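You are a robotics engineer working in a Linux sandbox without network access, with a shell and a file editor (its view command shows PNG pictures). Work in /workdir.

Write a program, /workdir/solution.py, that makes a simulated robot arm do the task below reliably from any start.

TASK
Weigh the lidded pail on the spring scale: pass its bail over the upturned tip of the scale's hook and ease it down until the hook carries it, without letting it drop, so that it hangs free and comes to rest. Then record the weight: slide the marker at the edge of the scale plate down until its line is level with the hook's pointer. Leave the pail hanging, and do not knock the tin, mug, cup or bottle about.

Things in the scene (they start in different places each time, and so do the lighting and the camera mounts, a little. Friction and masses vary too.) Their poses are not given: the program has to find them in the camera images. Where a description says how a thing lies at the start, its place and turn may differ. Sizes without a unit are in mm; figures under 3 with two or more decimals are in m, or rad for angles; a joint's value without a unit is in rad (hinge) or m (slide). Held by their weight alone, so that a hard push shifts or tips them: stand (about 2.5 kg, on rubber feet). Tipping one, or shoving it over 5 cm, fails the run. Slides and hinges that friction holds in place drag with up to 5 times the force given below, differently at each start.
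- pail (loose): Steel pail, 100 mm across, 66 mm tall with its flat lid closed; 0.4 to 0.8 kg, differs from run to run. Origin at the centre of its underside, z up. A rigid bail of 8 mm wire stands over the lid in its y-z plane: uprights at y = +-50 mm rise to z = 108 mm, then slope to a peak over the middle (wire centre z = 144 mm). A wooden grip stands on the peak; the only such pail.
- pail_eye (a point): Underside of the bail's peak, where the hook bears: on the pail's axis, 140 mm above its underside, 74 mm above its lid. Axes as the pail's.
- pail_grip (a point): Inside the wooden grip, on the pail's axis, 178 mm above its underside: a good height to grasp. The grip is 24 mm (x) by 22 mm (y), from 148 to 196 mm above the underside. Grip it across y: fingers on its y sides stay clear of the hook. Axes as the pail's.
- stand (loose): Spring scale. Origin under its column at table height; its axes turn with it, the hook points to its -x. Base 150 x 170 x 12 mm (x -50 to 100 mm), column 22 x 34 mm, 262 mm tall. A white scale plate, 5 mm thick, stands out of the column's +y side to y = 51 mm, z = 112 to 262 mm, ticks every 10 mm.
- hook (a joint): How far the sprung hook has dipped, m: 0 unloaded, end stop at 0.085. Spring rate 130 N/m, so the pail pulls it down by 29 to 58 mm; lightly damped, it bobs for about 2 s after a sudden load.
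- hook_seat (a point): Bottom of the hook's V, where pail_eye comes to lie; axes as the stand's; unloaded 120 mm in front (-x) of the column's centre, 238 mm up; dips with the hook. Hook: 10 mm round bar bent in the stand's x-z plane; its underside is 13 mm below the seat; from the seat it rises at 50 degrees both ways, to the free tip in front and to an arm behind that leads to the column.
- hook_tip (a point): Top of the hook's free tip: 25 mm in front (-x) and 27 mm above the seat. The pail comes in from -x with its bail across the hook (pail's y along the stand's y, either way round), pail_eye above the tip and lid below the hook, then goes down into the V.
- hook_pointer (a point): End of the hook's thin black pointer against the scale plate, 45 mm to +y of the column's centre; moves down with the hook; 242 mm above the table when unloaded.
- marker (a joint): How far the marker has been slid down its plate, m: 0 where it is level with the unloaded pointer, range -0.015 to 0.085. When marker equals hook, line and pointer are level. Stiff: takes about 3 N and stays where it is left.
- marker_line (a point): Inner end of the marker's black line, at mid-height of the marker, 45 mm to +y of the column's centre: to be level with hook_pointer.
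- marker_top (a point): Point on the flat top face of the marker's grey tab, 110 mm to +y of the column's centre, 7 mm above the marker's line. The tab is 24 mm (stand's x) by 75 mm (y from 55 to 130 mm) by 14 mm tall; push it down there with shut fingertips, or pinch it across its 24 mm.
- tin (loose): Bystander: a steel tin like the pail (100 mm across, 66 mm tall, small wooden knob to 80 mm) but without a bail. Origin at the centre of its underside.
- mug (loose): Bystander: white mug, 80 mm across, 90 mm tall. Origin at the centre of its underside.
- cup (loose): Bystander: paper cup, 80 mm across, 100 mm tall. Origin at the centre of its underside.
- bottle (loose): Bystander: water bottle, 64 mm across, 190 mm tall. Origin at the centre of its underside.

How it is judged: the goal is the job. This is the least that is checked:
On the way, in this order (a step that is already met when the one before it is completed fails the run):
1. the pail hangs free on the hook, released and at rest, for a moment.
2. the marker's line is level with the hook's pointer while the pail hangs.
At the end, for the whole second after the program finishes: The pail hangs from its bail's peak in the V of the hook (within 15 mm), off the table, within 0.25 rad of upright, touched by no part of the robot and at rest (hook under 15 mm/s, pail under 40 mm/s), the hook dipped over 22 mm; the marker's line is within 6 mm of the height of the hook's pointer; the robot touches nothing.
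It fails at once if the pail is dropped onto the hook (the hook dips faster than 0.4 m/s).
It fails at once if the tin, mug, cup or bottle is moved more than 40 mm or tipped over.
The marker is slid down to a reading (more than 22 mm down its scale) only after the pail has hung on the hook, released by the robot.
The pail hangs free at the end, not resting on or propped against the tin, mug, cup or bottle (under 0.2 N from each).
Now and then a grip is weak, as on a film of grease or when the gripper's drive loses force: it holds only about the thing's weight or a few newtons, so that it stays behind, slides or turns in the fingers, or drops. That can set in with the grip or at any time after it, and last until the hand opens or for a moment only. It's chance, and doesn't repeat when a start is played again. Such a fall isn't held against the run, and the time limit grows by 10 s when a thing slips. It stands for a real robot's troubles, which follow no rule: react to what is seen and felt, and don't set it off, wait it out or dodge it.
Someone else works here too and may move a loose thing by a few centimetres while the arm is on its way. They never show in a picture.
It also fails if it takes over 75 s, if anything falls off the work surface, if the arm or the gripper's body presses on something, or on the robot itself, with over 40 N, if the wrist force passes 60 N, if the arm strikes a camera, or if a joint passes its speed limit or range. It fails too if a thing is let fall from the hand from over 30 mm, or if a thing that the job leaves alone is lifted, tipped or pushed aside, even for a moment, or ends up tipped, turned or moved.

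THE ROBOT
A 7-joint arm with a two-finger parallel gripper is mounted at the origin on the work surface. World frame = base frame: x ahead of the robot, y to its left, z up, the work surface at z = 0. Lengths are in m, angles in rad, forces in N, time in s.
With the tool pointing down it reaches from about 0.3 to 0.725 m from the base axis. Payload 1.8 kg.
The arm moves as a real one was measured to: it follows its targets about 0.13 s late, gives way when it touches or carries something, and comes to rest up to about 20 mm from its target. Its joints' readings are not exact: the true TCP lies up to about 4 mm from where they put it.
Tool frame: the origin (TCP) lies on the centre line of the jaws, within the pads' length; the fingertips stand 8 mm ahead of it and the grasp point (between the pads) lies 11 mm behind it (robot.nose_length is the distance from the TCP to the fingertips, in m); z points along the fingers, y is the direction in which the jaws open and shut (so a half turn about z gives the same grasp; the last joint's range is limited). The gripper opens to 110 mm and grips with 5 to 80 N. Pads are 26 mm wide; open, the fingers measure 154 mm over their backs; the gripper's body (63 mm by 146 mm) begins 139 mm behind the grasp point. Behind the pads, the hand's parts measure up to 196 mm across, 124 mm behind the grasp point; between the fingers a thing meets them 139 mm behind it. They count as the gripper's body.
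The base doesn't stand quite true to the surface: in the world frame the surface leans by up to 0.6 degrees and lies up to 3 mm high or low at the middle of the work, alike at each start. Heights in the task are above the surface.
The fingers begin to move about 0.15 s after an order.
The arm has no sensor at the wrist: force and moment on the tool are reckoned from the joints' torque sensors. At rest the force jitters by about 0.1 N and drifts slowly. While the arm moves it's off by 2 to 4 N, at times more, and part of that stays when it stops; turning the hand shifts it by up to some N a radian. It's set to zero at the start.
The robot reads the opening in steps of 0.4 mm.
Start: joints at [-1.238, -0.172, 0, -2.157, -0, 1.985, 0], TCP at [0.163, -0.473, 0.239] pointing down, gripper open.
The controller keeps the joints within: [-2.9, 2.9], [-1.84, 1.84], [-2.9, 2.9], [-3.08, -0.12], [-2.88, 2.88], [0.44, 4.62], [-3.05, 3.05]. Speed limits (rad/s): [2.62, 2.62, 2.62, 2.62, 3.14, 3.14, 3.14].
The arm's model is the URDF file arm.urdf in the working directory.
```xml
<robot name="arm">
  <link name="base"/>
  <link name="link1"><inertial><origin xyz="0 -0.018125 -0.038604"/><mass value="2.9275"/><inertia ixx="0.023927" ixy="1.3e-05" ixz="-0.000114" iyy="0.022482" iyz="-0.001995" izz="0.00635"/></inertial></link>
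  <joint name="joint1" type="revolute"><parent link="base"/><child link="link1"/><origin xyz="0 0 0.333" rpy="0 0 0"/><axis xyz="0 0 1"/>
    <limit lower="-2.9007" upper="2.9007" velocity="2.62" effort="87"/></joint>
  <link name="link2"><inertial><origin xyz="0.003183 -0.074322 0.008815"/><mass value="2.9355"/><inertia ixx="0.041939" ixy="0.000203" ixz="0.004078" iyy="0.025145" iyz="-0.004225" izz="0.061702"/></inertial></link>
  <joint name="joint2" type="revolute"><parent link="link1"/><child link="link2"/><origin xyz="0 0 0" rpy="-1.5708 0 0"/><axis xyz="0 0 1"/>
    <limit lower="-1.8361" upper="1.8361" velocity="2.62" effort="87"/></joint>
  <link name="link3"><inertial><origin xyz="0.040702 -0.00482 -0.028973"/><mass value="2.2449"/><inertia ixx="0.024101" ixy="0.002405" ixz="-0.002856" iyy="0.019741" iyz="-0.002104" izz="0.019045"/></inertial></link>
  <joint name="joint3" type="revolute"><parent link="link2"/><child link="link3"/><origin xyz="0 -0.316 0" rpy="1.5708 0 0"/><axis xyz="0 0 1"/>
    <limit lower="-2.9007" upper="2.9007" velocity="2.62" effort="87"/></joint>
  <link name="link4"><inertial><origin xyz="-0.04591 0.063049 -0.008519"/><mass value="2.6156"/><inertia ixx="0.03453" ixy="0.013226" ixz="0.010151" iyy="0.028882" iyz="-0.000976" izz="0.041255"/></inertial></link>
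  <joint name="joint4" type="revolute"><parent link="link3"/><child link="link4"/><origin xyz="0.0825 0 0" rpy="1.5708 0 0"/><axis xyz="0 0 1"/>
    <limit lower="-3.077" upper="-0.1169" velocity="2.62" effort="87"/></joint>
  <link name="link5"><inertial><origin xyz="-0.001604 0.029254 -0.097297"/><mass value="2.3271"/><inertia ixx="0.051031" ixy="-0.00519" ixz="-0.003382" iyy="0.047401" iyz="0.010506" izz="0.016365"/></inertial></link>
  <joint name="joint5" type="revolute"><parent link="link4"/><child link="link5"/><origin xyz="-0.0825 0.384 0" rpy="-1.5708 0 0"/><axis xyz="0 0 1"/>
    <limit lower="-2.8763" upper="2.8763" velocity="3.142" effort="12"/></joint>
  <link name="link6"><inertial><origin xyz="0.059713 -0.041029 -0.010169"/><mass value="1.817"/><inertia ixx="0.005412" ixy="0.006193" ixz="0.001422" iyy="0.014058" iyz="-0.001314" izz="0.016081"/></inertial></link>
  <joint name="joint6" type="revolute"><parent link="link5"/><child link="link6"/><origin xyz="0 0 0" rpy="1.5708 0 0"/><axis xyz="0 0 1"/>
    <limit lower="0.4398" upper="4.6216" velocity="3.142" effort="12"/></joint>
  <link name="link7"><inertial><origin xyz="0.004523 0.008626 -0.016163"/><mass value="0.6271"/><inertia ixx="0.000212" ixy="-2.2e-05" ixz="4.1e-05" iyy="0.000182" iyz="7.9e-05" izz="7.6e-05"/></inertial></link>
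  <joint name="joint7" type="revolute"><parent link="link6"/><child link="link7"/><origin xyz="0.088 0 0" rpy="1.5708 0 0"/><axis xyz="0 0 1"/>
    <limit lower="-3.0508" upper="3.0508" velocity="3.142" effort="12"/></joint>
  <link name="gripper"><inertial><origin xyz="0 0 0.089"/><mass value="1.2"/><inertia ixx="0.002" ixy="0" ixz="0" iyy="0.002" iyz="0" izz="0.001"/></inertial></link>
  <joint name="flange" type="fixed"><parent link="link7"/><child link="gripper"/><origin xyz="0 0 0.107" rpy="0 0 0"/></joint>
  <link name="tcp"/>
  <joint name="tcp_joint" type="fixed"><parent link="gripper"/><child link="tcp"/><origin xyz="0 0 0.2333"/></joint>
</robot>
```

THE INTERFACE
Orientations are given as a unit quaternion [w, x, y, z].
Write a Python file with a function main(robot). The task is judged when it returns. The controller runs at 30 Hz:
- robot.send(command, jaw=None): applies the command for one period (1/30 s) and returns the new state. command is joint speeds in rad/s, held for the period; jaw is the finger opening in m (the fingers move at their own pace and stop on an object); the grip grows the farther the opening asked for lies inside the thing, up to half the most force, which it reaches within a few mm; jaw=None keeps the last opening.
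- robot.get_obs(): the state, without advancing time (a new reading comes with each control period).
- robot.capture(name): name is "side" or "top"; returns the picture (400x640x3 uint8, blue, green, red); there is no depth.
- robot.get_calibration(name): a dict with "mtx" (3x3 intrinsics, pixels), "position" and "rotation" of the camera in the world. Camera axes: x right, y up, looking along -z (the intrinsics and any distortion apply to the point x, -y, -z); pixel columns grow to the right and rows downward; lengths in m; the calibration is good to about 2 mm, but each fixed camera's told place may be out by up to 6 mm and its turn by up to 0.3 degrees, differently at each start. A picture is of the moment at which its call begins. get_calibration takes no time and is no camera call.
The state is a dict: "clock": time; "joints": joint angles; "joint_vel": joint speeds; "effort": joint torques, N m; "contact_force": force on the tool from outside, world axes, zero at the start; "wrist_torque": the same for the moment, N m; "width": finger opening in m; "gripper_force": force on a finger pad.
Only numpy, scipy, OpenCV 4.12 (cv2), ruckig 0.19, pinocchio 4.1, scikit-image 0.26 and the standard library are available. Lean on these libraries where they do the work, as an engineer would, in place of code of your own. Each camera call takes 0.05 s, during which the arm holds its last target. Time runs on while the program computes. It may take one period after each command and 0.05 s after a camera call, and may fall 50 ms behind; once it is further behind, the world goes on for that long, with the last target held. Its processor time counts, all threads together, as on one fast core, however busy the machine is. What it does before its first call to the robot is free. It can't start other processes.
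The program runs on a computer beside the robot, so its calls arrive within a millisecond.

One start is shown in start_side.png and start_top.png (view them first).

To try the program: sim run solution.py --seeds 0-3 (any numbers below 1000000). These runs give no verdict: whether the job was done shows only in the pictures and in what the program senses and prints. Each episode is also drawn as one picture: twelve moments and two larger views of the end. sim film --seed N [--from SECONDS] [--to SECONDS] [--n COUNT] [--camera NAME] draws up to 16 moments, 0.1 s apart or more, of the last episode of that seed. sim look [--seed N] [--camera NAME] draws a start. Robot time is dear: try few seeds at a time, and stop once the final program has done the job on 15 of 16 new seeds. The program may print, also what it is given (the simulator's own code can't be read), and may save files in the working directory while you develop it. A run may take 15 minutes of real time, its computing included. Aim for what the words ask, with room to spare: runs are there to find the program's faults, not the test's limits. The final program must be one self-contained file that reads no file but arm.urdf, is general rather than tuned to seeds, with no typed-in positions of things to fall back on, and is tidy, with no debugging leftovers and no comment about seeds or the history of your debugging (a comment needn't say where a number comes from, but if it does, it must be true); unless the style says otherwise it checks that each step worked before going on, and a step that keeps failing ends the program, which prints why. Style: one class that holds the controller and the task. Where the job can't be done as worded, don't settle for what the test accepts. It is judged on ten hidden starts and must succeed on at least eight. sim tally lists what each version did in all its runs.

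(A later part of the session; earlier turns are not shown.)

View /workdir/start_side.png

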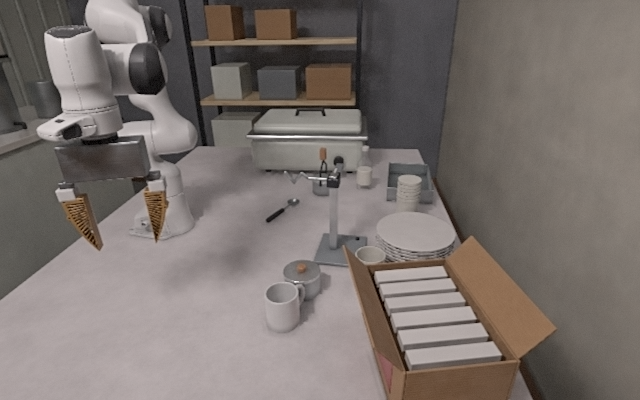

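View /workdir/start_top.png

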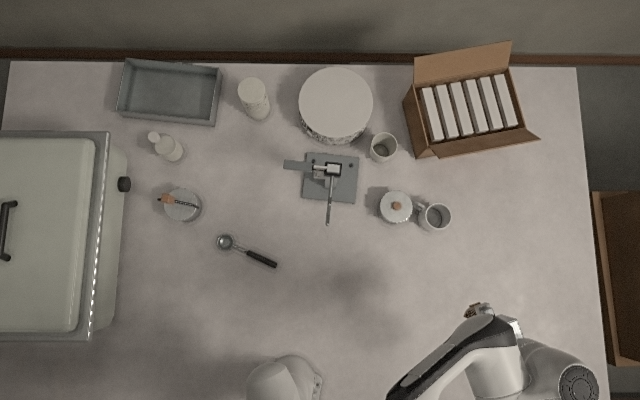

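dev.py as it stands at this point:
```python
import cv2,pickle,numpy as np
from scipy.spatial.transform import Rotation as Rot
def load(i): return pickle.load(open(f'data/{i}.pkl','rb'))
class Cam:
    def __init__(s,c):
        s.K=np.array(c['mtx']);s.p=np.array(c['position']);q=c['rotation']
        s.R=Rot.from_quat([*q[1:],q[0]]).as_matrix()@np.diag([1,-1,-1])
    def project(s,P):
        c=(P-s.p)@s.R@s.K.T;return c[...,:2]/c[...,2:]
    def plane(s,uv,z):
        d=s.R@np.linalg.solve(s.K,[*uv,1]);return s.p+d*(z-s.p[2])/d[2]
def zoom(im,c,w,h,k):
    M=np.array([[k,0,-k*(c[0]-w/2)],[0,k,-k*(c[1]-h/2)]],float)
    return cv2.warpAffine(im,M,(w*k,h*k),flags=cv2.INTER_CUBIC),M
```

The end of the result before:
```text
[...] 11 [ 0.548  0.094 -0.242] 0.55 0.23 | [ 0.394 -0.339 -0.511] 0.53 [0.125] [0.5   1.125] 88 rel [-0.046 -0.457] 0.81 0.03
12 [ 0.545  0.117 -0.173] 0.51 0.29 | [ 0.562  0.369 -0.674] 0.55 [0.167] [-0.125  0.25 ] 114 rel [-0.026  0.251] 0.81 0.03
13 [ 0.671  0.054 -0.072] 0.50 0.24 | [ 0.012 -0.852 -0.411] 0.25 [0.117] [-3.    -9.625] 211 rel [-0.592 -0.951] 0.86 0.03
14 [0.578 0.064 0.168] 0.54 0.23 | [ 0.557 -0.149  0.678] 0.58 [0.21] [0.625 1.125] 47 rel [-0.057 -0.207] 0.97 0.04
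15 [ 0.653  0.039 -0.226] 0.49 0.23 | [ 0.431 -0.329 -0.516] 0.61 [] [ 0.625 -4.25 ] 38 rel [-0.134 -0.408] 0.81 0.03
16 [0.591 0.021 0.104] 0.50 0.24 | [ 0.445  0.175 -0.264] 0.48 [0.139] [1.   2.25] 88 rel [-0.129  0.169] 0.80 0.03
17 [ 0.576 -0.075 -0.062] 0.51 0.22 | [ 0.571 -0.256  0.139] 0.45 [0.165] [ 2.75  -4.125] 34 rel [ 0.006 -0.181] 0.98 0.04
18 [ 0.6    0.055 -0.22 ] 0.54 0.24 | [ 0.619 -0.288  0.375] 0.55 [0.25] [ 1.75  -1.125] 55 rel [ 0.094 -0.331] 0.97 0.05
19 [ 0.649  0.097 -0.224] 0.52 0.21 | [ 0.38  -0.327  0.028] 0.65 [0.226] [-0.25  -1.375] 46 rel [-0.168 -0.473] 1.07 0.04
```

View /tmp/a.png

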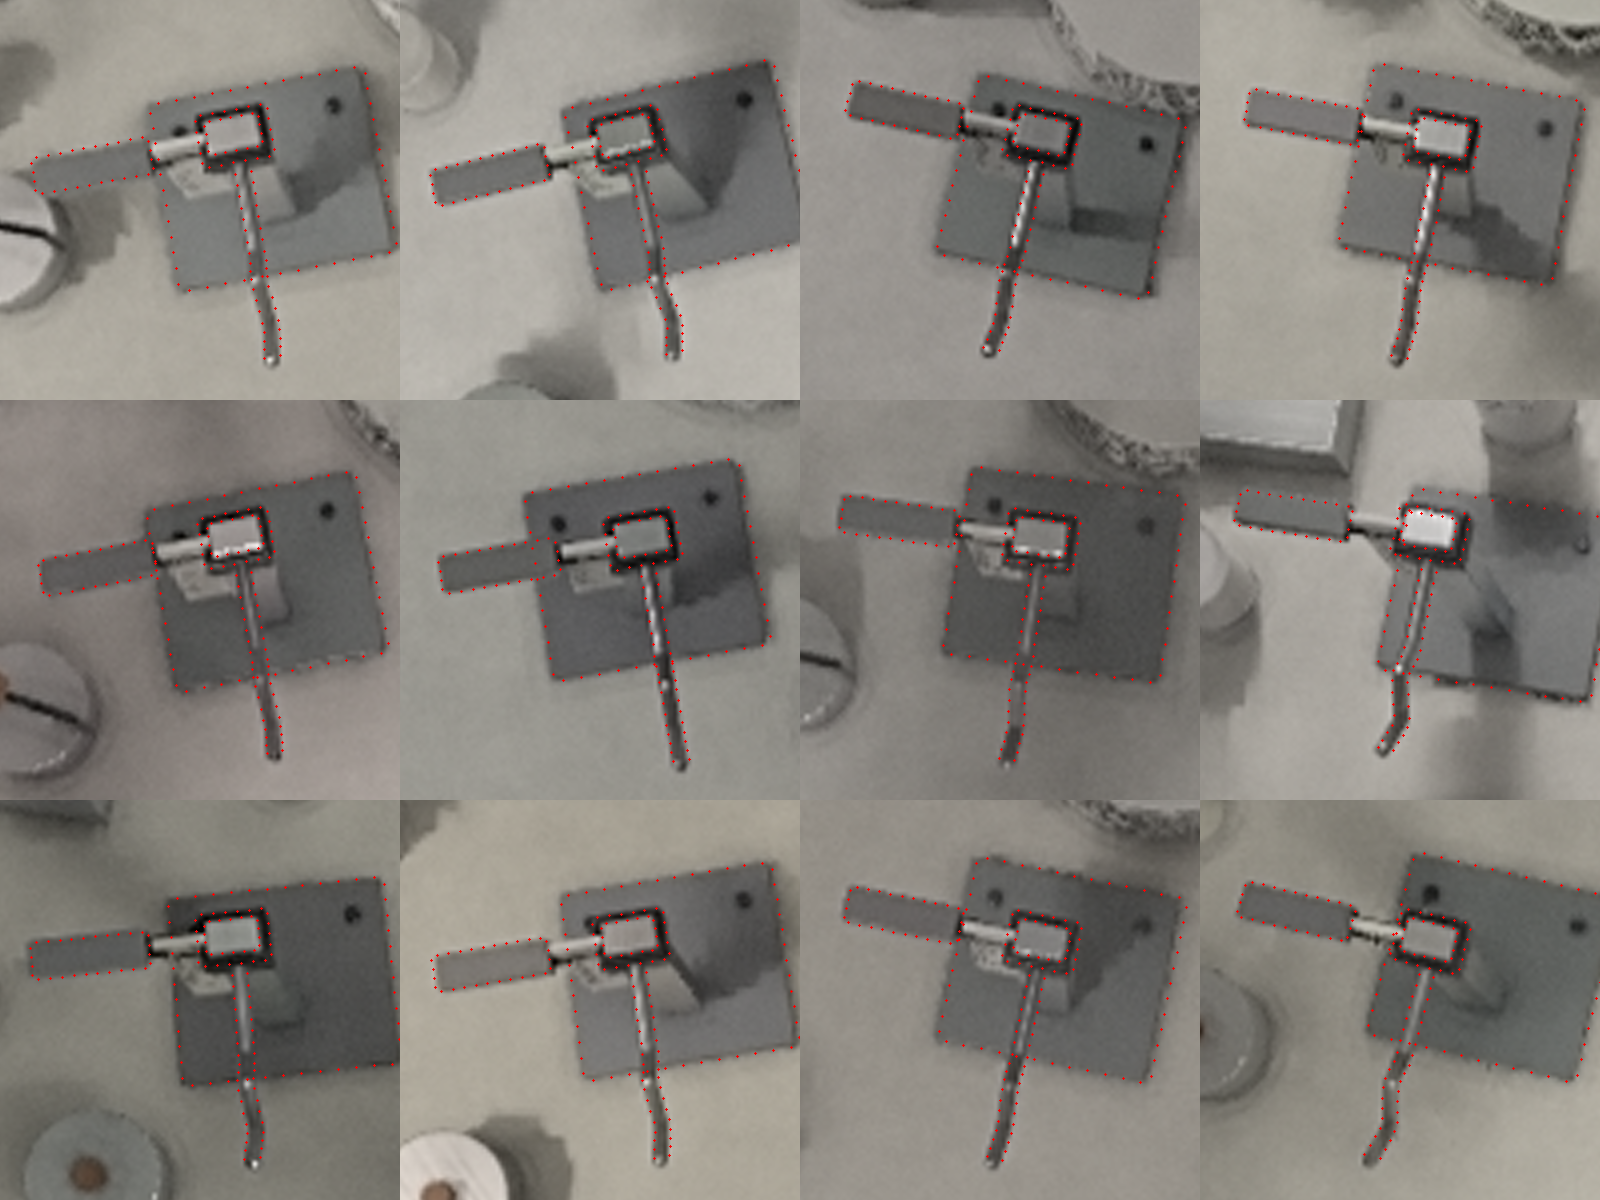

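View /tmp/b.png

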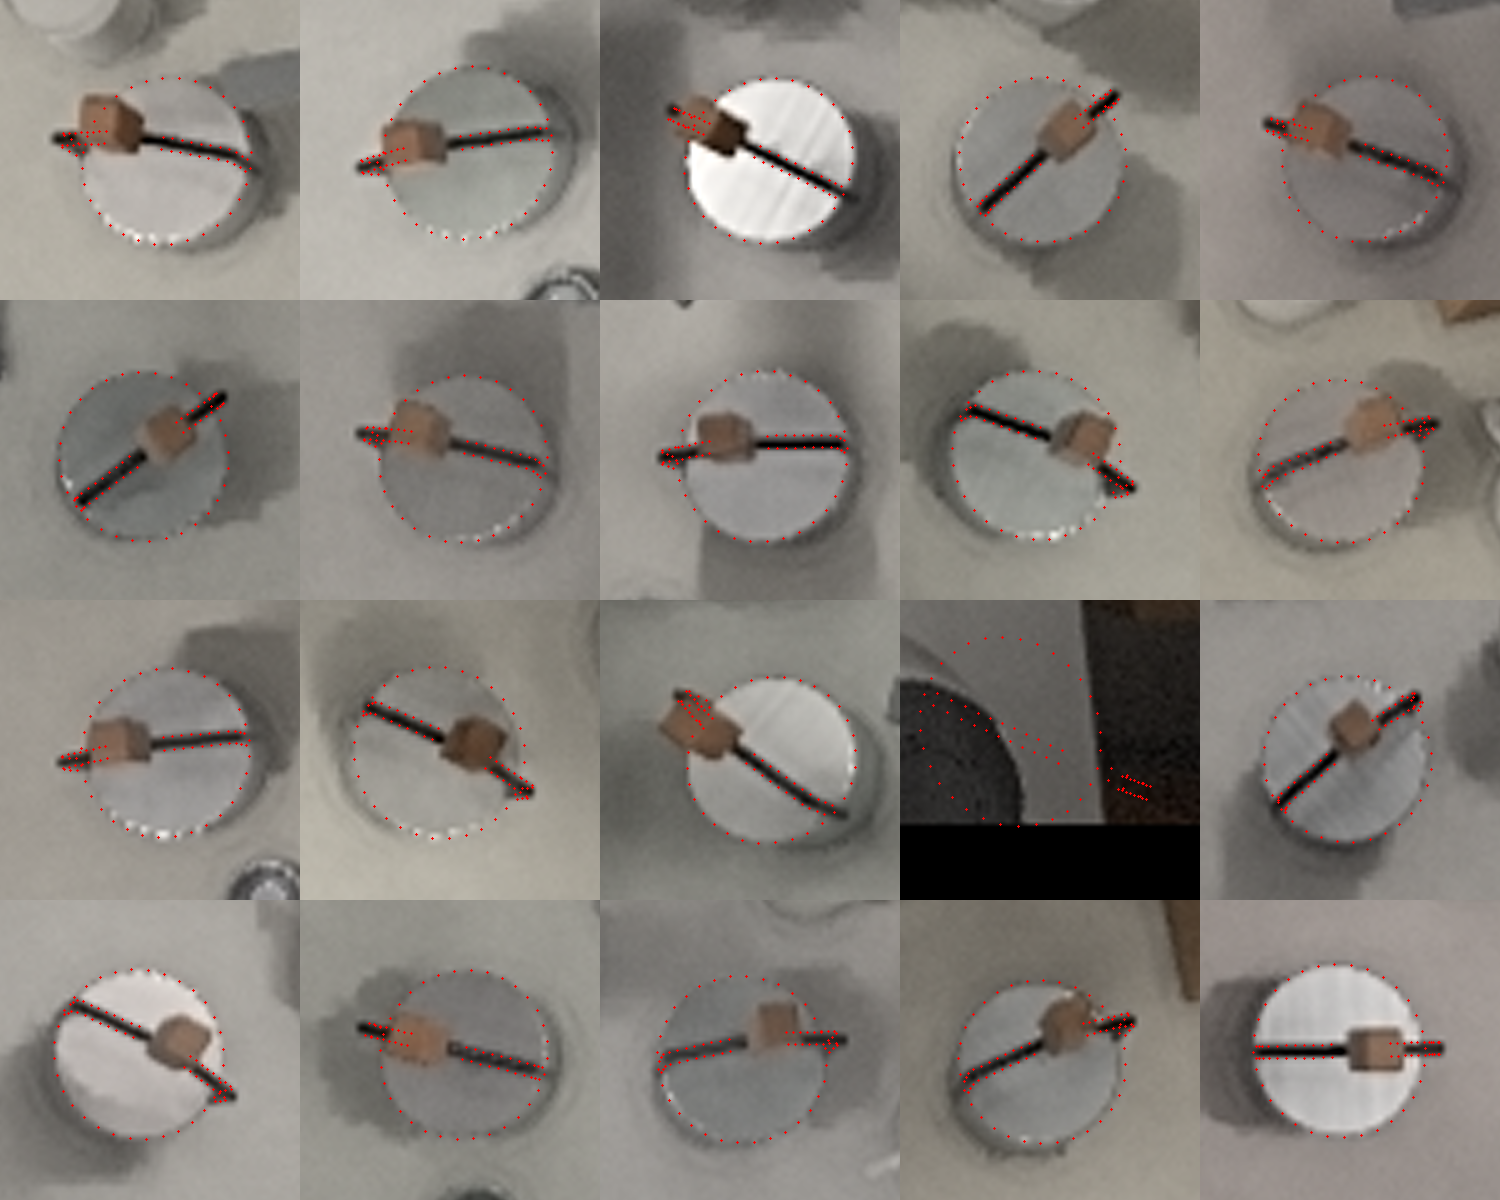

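```bash
cd /workdir; mkdir -p logs; cat > rec.py <<'E'

# ---- development recorder
import pickle as _pk, hashlib as _hl, traceback as _tb
class _Rec:
    def __init__(s,r): s.r=r; s.log=[]; s.ims=[]; s.nose_length=r.nose_length; s.extra=lambda:None
    def send(s,c,jaw=None):
        o=s.r.send(c,jaw=jaw); s.log.append(dict(o,cmd=np.array(c),jaw=jaw,x=s.extra())); return o
    def get_obs(s): return s.r.get_obs()
    def get_calibration(s,n): return s.r.get_calibration(n)
    def capture(s,n):
        o=s.r.get_obs(); im=s.r.capture(n); s.ims.append((n,o['clock'],o['joints'],im)); return im
_main=main
def main(robot):
    r=_Rec(robot)
    h=_hl.md5(np.array(robot.get_calibration('top')["position"]).tobytes()).hexdigest()[:6]
    print("ID",h)
    try: _main(r)
    except Exception: print(_tb.format_exc())
    finally:
        _pk.dump(dict(log=r.log,ims=r.ims,top_cal=robot.get_calibration('top'),side_cal=robot.get_calibration('side')),open(f'logs/{h}.pkl','wb'))
E
cat > exp_body.py <<'E'
import pinocchio as pin
from collections import deque
DT=1/30
class Arm:
    def __init__(s,r):
        s.r=r;s.m=pin.buildModelFromUrdf('arm.urdf');s.d=s.m.createData();s.f=s.m.getFrameId('tcp')
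        s.o=r.get_obs();s.q=s.o['joints'].copy();s.qc=s.q.copy();s.b=np.zeros(7);s.h=deque([s.q]*4,4);s.ki=0
        T=s.fk(s.q);s.p=np.r_[T.translation,np.arctan2(T.rotation[1,0],T.rotation[0,0])];s.jaw=None;s.tag=''
        r.extra=lambda:(s.tag,s.p.copy(),s.q.copy(),s.qc.copy())
    def fk(s,q):
        pin.framesForwardKinematics(s.m,s.d,q);return s.d.oMf[s.f].copy()
    def step(s,p=None):
        if p is not None:s.p=np.array(p)
        R=pin.rpy.rpyToMatrix(np.pi,0,s.p[3]);q=s.q.copy();F=[0,1,3,4,5,6]
        for _ in range(3):
            T=s.fk(q);e=np.r_[s.p[:3]-T.translation,pin.log3(R@T.rotation.T)]
            J=pin.computeFrameJacobian(s.m,s.d,q,s.f,pin.LOCAL_WORLD_ALIGNED)[:,F]
            q[F]+=np.linalg.solve(J.T@J+1e-5*np.eye(6),J.T@e)
        s.q=q;s.b+=s.ki*DT*(s.h[0]-s.o['joints']);s.h.append(q)
        v=np.clip((q+s.b-s.qc)/DT,-1.8,1.8);s.qc=s.qc+v*DT;s.o=s.r.send(v,jaw=s.jaw)
    def move(s,p,T,lin=False):
        a=s.p.copy();n=int(T/DT)
        for k in range(1,n+1):
            u=k/n;s.step(a+(np.array(p)-a)*(u if lin else u**3*(10-15*u+6*u*u)))
    def wait(s,T):
        for _ in range(int(T/DT)):s.step()
    def snap(s): s.r.capture('top');s.r.capture('side');s.o=s.r.get_obs()
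def main(r):
    cam=Cam(r.get_calibration('top'));im=r.capture('top');r.capture('side')
    S=find_stand(cam,im)[0][0];P=find_pail(cam,im)[0][0];print(S,P)
    a=Arm(r);print(a.p)
    W=lambda x,y,z:np.r_[place(np.array([[x,y,z]]),S)[0,0],S[2]]
    a.jaw=.07
    a.tag='up';a.move([.3,-.4,.34,-.9],1.2);a.tag='over';a.move([P[0],P[1],.33,P[2]],2.5);a.tag='w0';a.wait(1);a.snap()
    a.ki=2.5;a.tag='w1';a.wait(1.5)
    a.tag='down';a.move([P[0],P[1],.23,P[2]],1.2);a.wait(.5);a.snap();a.move([P[0],P[1],.165,P[2]],1.2);a.tag='w2';a.wait(1);a.snap()
    a.tag='close';a.jaw=0;a.wait(1.5);a.snap()
    z=.165+.143
    a.tag='lift';a.move([P[0],P[1],z,P[2]],2);a.wait(.7);a.snap()
    rel=place(np.array([[*(P-S)[:2],0]]),[0,0,-S[2]])[0,0]
    a.tag='carry';a.move(W(-.2,rel[1],z),1.5);a.move(W(-.2,0,z),2);a.tag='w3';a.wait(1);a.snap()
    for k in range(2):
        a.tag='dn';a.move(W(-.2,0,z-.03),1.5,True);a.tag='dnw';a.wait(.6);a.tag='upp';a.move(W(-.2,0,z),1.5,True);a.tag='upw';a.wait(.6)
    a.tag='in';a.move(W(-.12,0,z),1.5);a.wait(.7);a.snap()
    a.tag='lower';a.move(W(-.12,0,.238+.025-.04),4.5,True);a.tag='w4';a.wait(1);a.snap()
    a.tag='open'
    for j in np.linspace(.016,.034,60):a.jaw=j;a.step()
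    a.jaw=.06;a.wait(1);a.snap()
    a.tag='away';a.move(W(-.12,0,.32),1.2);a.snap();a.jaw=0;a.move(W(0,.0,.29),1.5);a.wait(1);a.snap()
    def touch(x,y,zmin,lim):
        f0=a.o['contact_force'][2]
        while a.p[2]>zmin and a.o['contact_force'][2]-f0<lim:a.step(a.p-[0,0,.012*DT,0])
    a.tag='t1';touch(0,0,.255,9);a.ki=0;a.tag='t1w';a.wait(.6);a.move(W(0,0,.29),1);a.ki=2.5
    a.tag='mv';a.move(W(0,.11,.285),1.3);a.wait(.5);a.snap()
    a.tag='t2';touch(0,0,.257-.04,25);a.tag='t2w';a.wait(1);a.snap();a.tag='end';a.move(W(0,.11,.32),1.5);a.move(W(-.2,.25,.36),2);a.wait(.5);a.snap()
E
(sed -n '1,200p' dev.py; sed '1d;/^if __name__/,$d' per.py; cat exp_body.py rec.py) > exp.py; time sim run exp.py --seeds 4; ls pics logs
```

```text
seed 4: ran (61.41 s, 0.21 s of it while the program computed)
  peaks (forces smoothed over 0.04 s; joint_speed as a share of its limit): {'wrist_N': 10.14, 'joint_speed': 0.44}
  printed:
    ID 0eb662
    [0.60365615 0.02495834 0.20375   ] [ 0.51802082  0.20873021 -0.286875  ]
    [ 0.16333856 -0.47248698  0.23856764 -1.23796843]
seed 4 drawn, picture: /workdir/pics/film_21_4.png
1 run
logs:
0eb662.pkl

pics:
film_21_4.png
look_1.png

real	2m51.480s
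user	0m0.073s
sys	0m0.038s
```

View /workdir/pics/film_21_4.png

```bash
cd /workdir; cat > plot.py <<'E'
from dev import *
import pinocchio as pin,sys
m=pin.buildModelFromUrdf('arm.urdf');dd=m.createData();fid=m.getFrameId('tcp')
def fk(q):
    pin.framesForwardKinematics(m,dd,np.array(q));return dd.oMf[fid].copy()
def plot(t,panels,tags,fn,W=1800,H=220):
    ims=[]
    for name,Y in panels:
        Y=np.array(Y,float).reshape(len(t),-1);im=np.full((H,W,3),255,np.uint8)
        lo,hi=np.nanmin(Y),np.nanmax(Y)+1e-9
        X=50+(t-t[0])/(t[-1]-t[0])*(W-60);f=lambda y:H-12-(y-lo)/(hi-lo)*(H-24)
        st=10**np.floor(np.log10((hi-lo)/2.5));st*=1 if (hi-lo)/st<9 else 2 if (hi-lo)/st<18 else 5
        for y in np.arange(np.ceil(lo/st)*st,hi,st):
            cv2.line(im,(50,int(f(y))),(W,int(f(y))),(220,220,220));cv2.putText(im,'%.4g'%round(y,6),(2,int(f(y))+4),0,.38,(0,0,0))
        for i in range(len(t)):
            if i==0 or tags[i]!=tags[i-1]:
                cv2.line(im,(int(X[i]),0),(int(X[i]),H),(200,200,200));cv2.putText(im,f'{tags[i]}' if len(ims)%2==0 else '%.1f'%t[i],(int(X[i])+1,H-2),0,.36,(90,0,90))
        for k in range(Y.shape[1]):
            cv2.polylines(im,[np.c_[X,f(Y[:,k])].astype(np.int32)],False,[(0,0,220),(0,160,0),(220,0,0),(0,0,0),(0,170,200),(200,0,200),(200,170,0)][k],1,cv2.LINE_AA)
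        cv2.putText(im,name,(55,12),0,.45,(0,0,0));ims.append(im)
    cv2.imwrite(fn,np.vstack(ims))
def show(h,t0=0,t1=1e9):
    D=pickle.load(open(f'logs/{h}.pkl','rb'));L=[l for l in D['log'] if t0<=l['clock']<=t1]
    t=np.array([l['clock'] for l in L]);P=np.array([fk(l['joints']).translation for l in L]);R=np.array([l['x'][1][:3] for l in L]);C=np.array([fk(l['x'][3]).translation for l in L])
    plot(t,[('z meas/ref',np.c_[P[:,2],R[:,2]]*1e3),('meas-ref mm',np.clip((P-R)*1e3,-8,8)),('meas-cmd mm',np.clip((P-C)*1e3,-30,30)),('F',[l['contact_force'] for l in L]),('q err mrad',np.clip([(l['joints']-l['x'][2])*1e3 for l in L],-25,25)),('width,gf',[(l['width']*1e3,l['gripper_force']) for l in L])],[l['x'][0] for l in L],'/tmp/p.png')
    return D
if __name__=='__main__': show(sys.argv[1],*map(float,sys.argv[2:]))
E
python3 plot.py 0eb662; python3 -c "
from dev import *
D=pickle.load(open('logs/0eb662.pkl','rb'))
for n,c in (('top',(slice(80,280),slice(170,370))),('side',(slice(90,250),slice(230,390)))):
    T=[]
    for nm,t,q,im in D['ims']:
        if nm==n:
            z=cv2.resize(im[c],(400,400),interpolation=cv2.INTER_CUBIC);cv2.putText(z,'%.1f'%t,(5,15),0,.5,(0,0,255));T.append(z)
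    while len(T)%5:T.append(T[0]*0)
    cv2.imwrite(f'/tmp/{n}.png',np.vstack([np.hstack(T[i:i+5]) for i in range(0,len(T),5)]))
"
```

View /tmp/p.png

View /tmp/top.png

View /tmp/side.png

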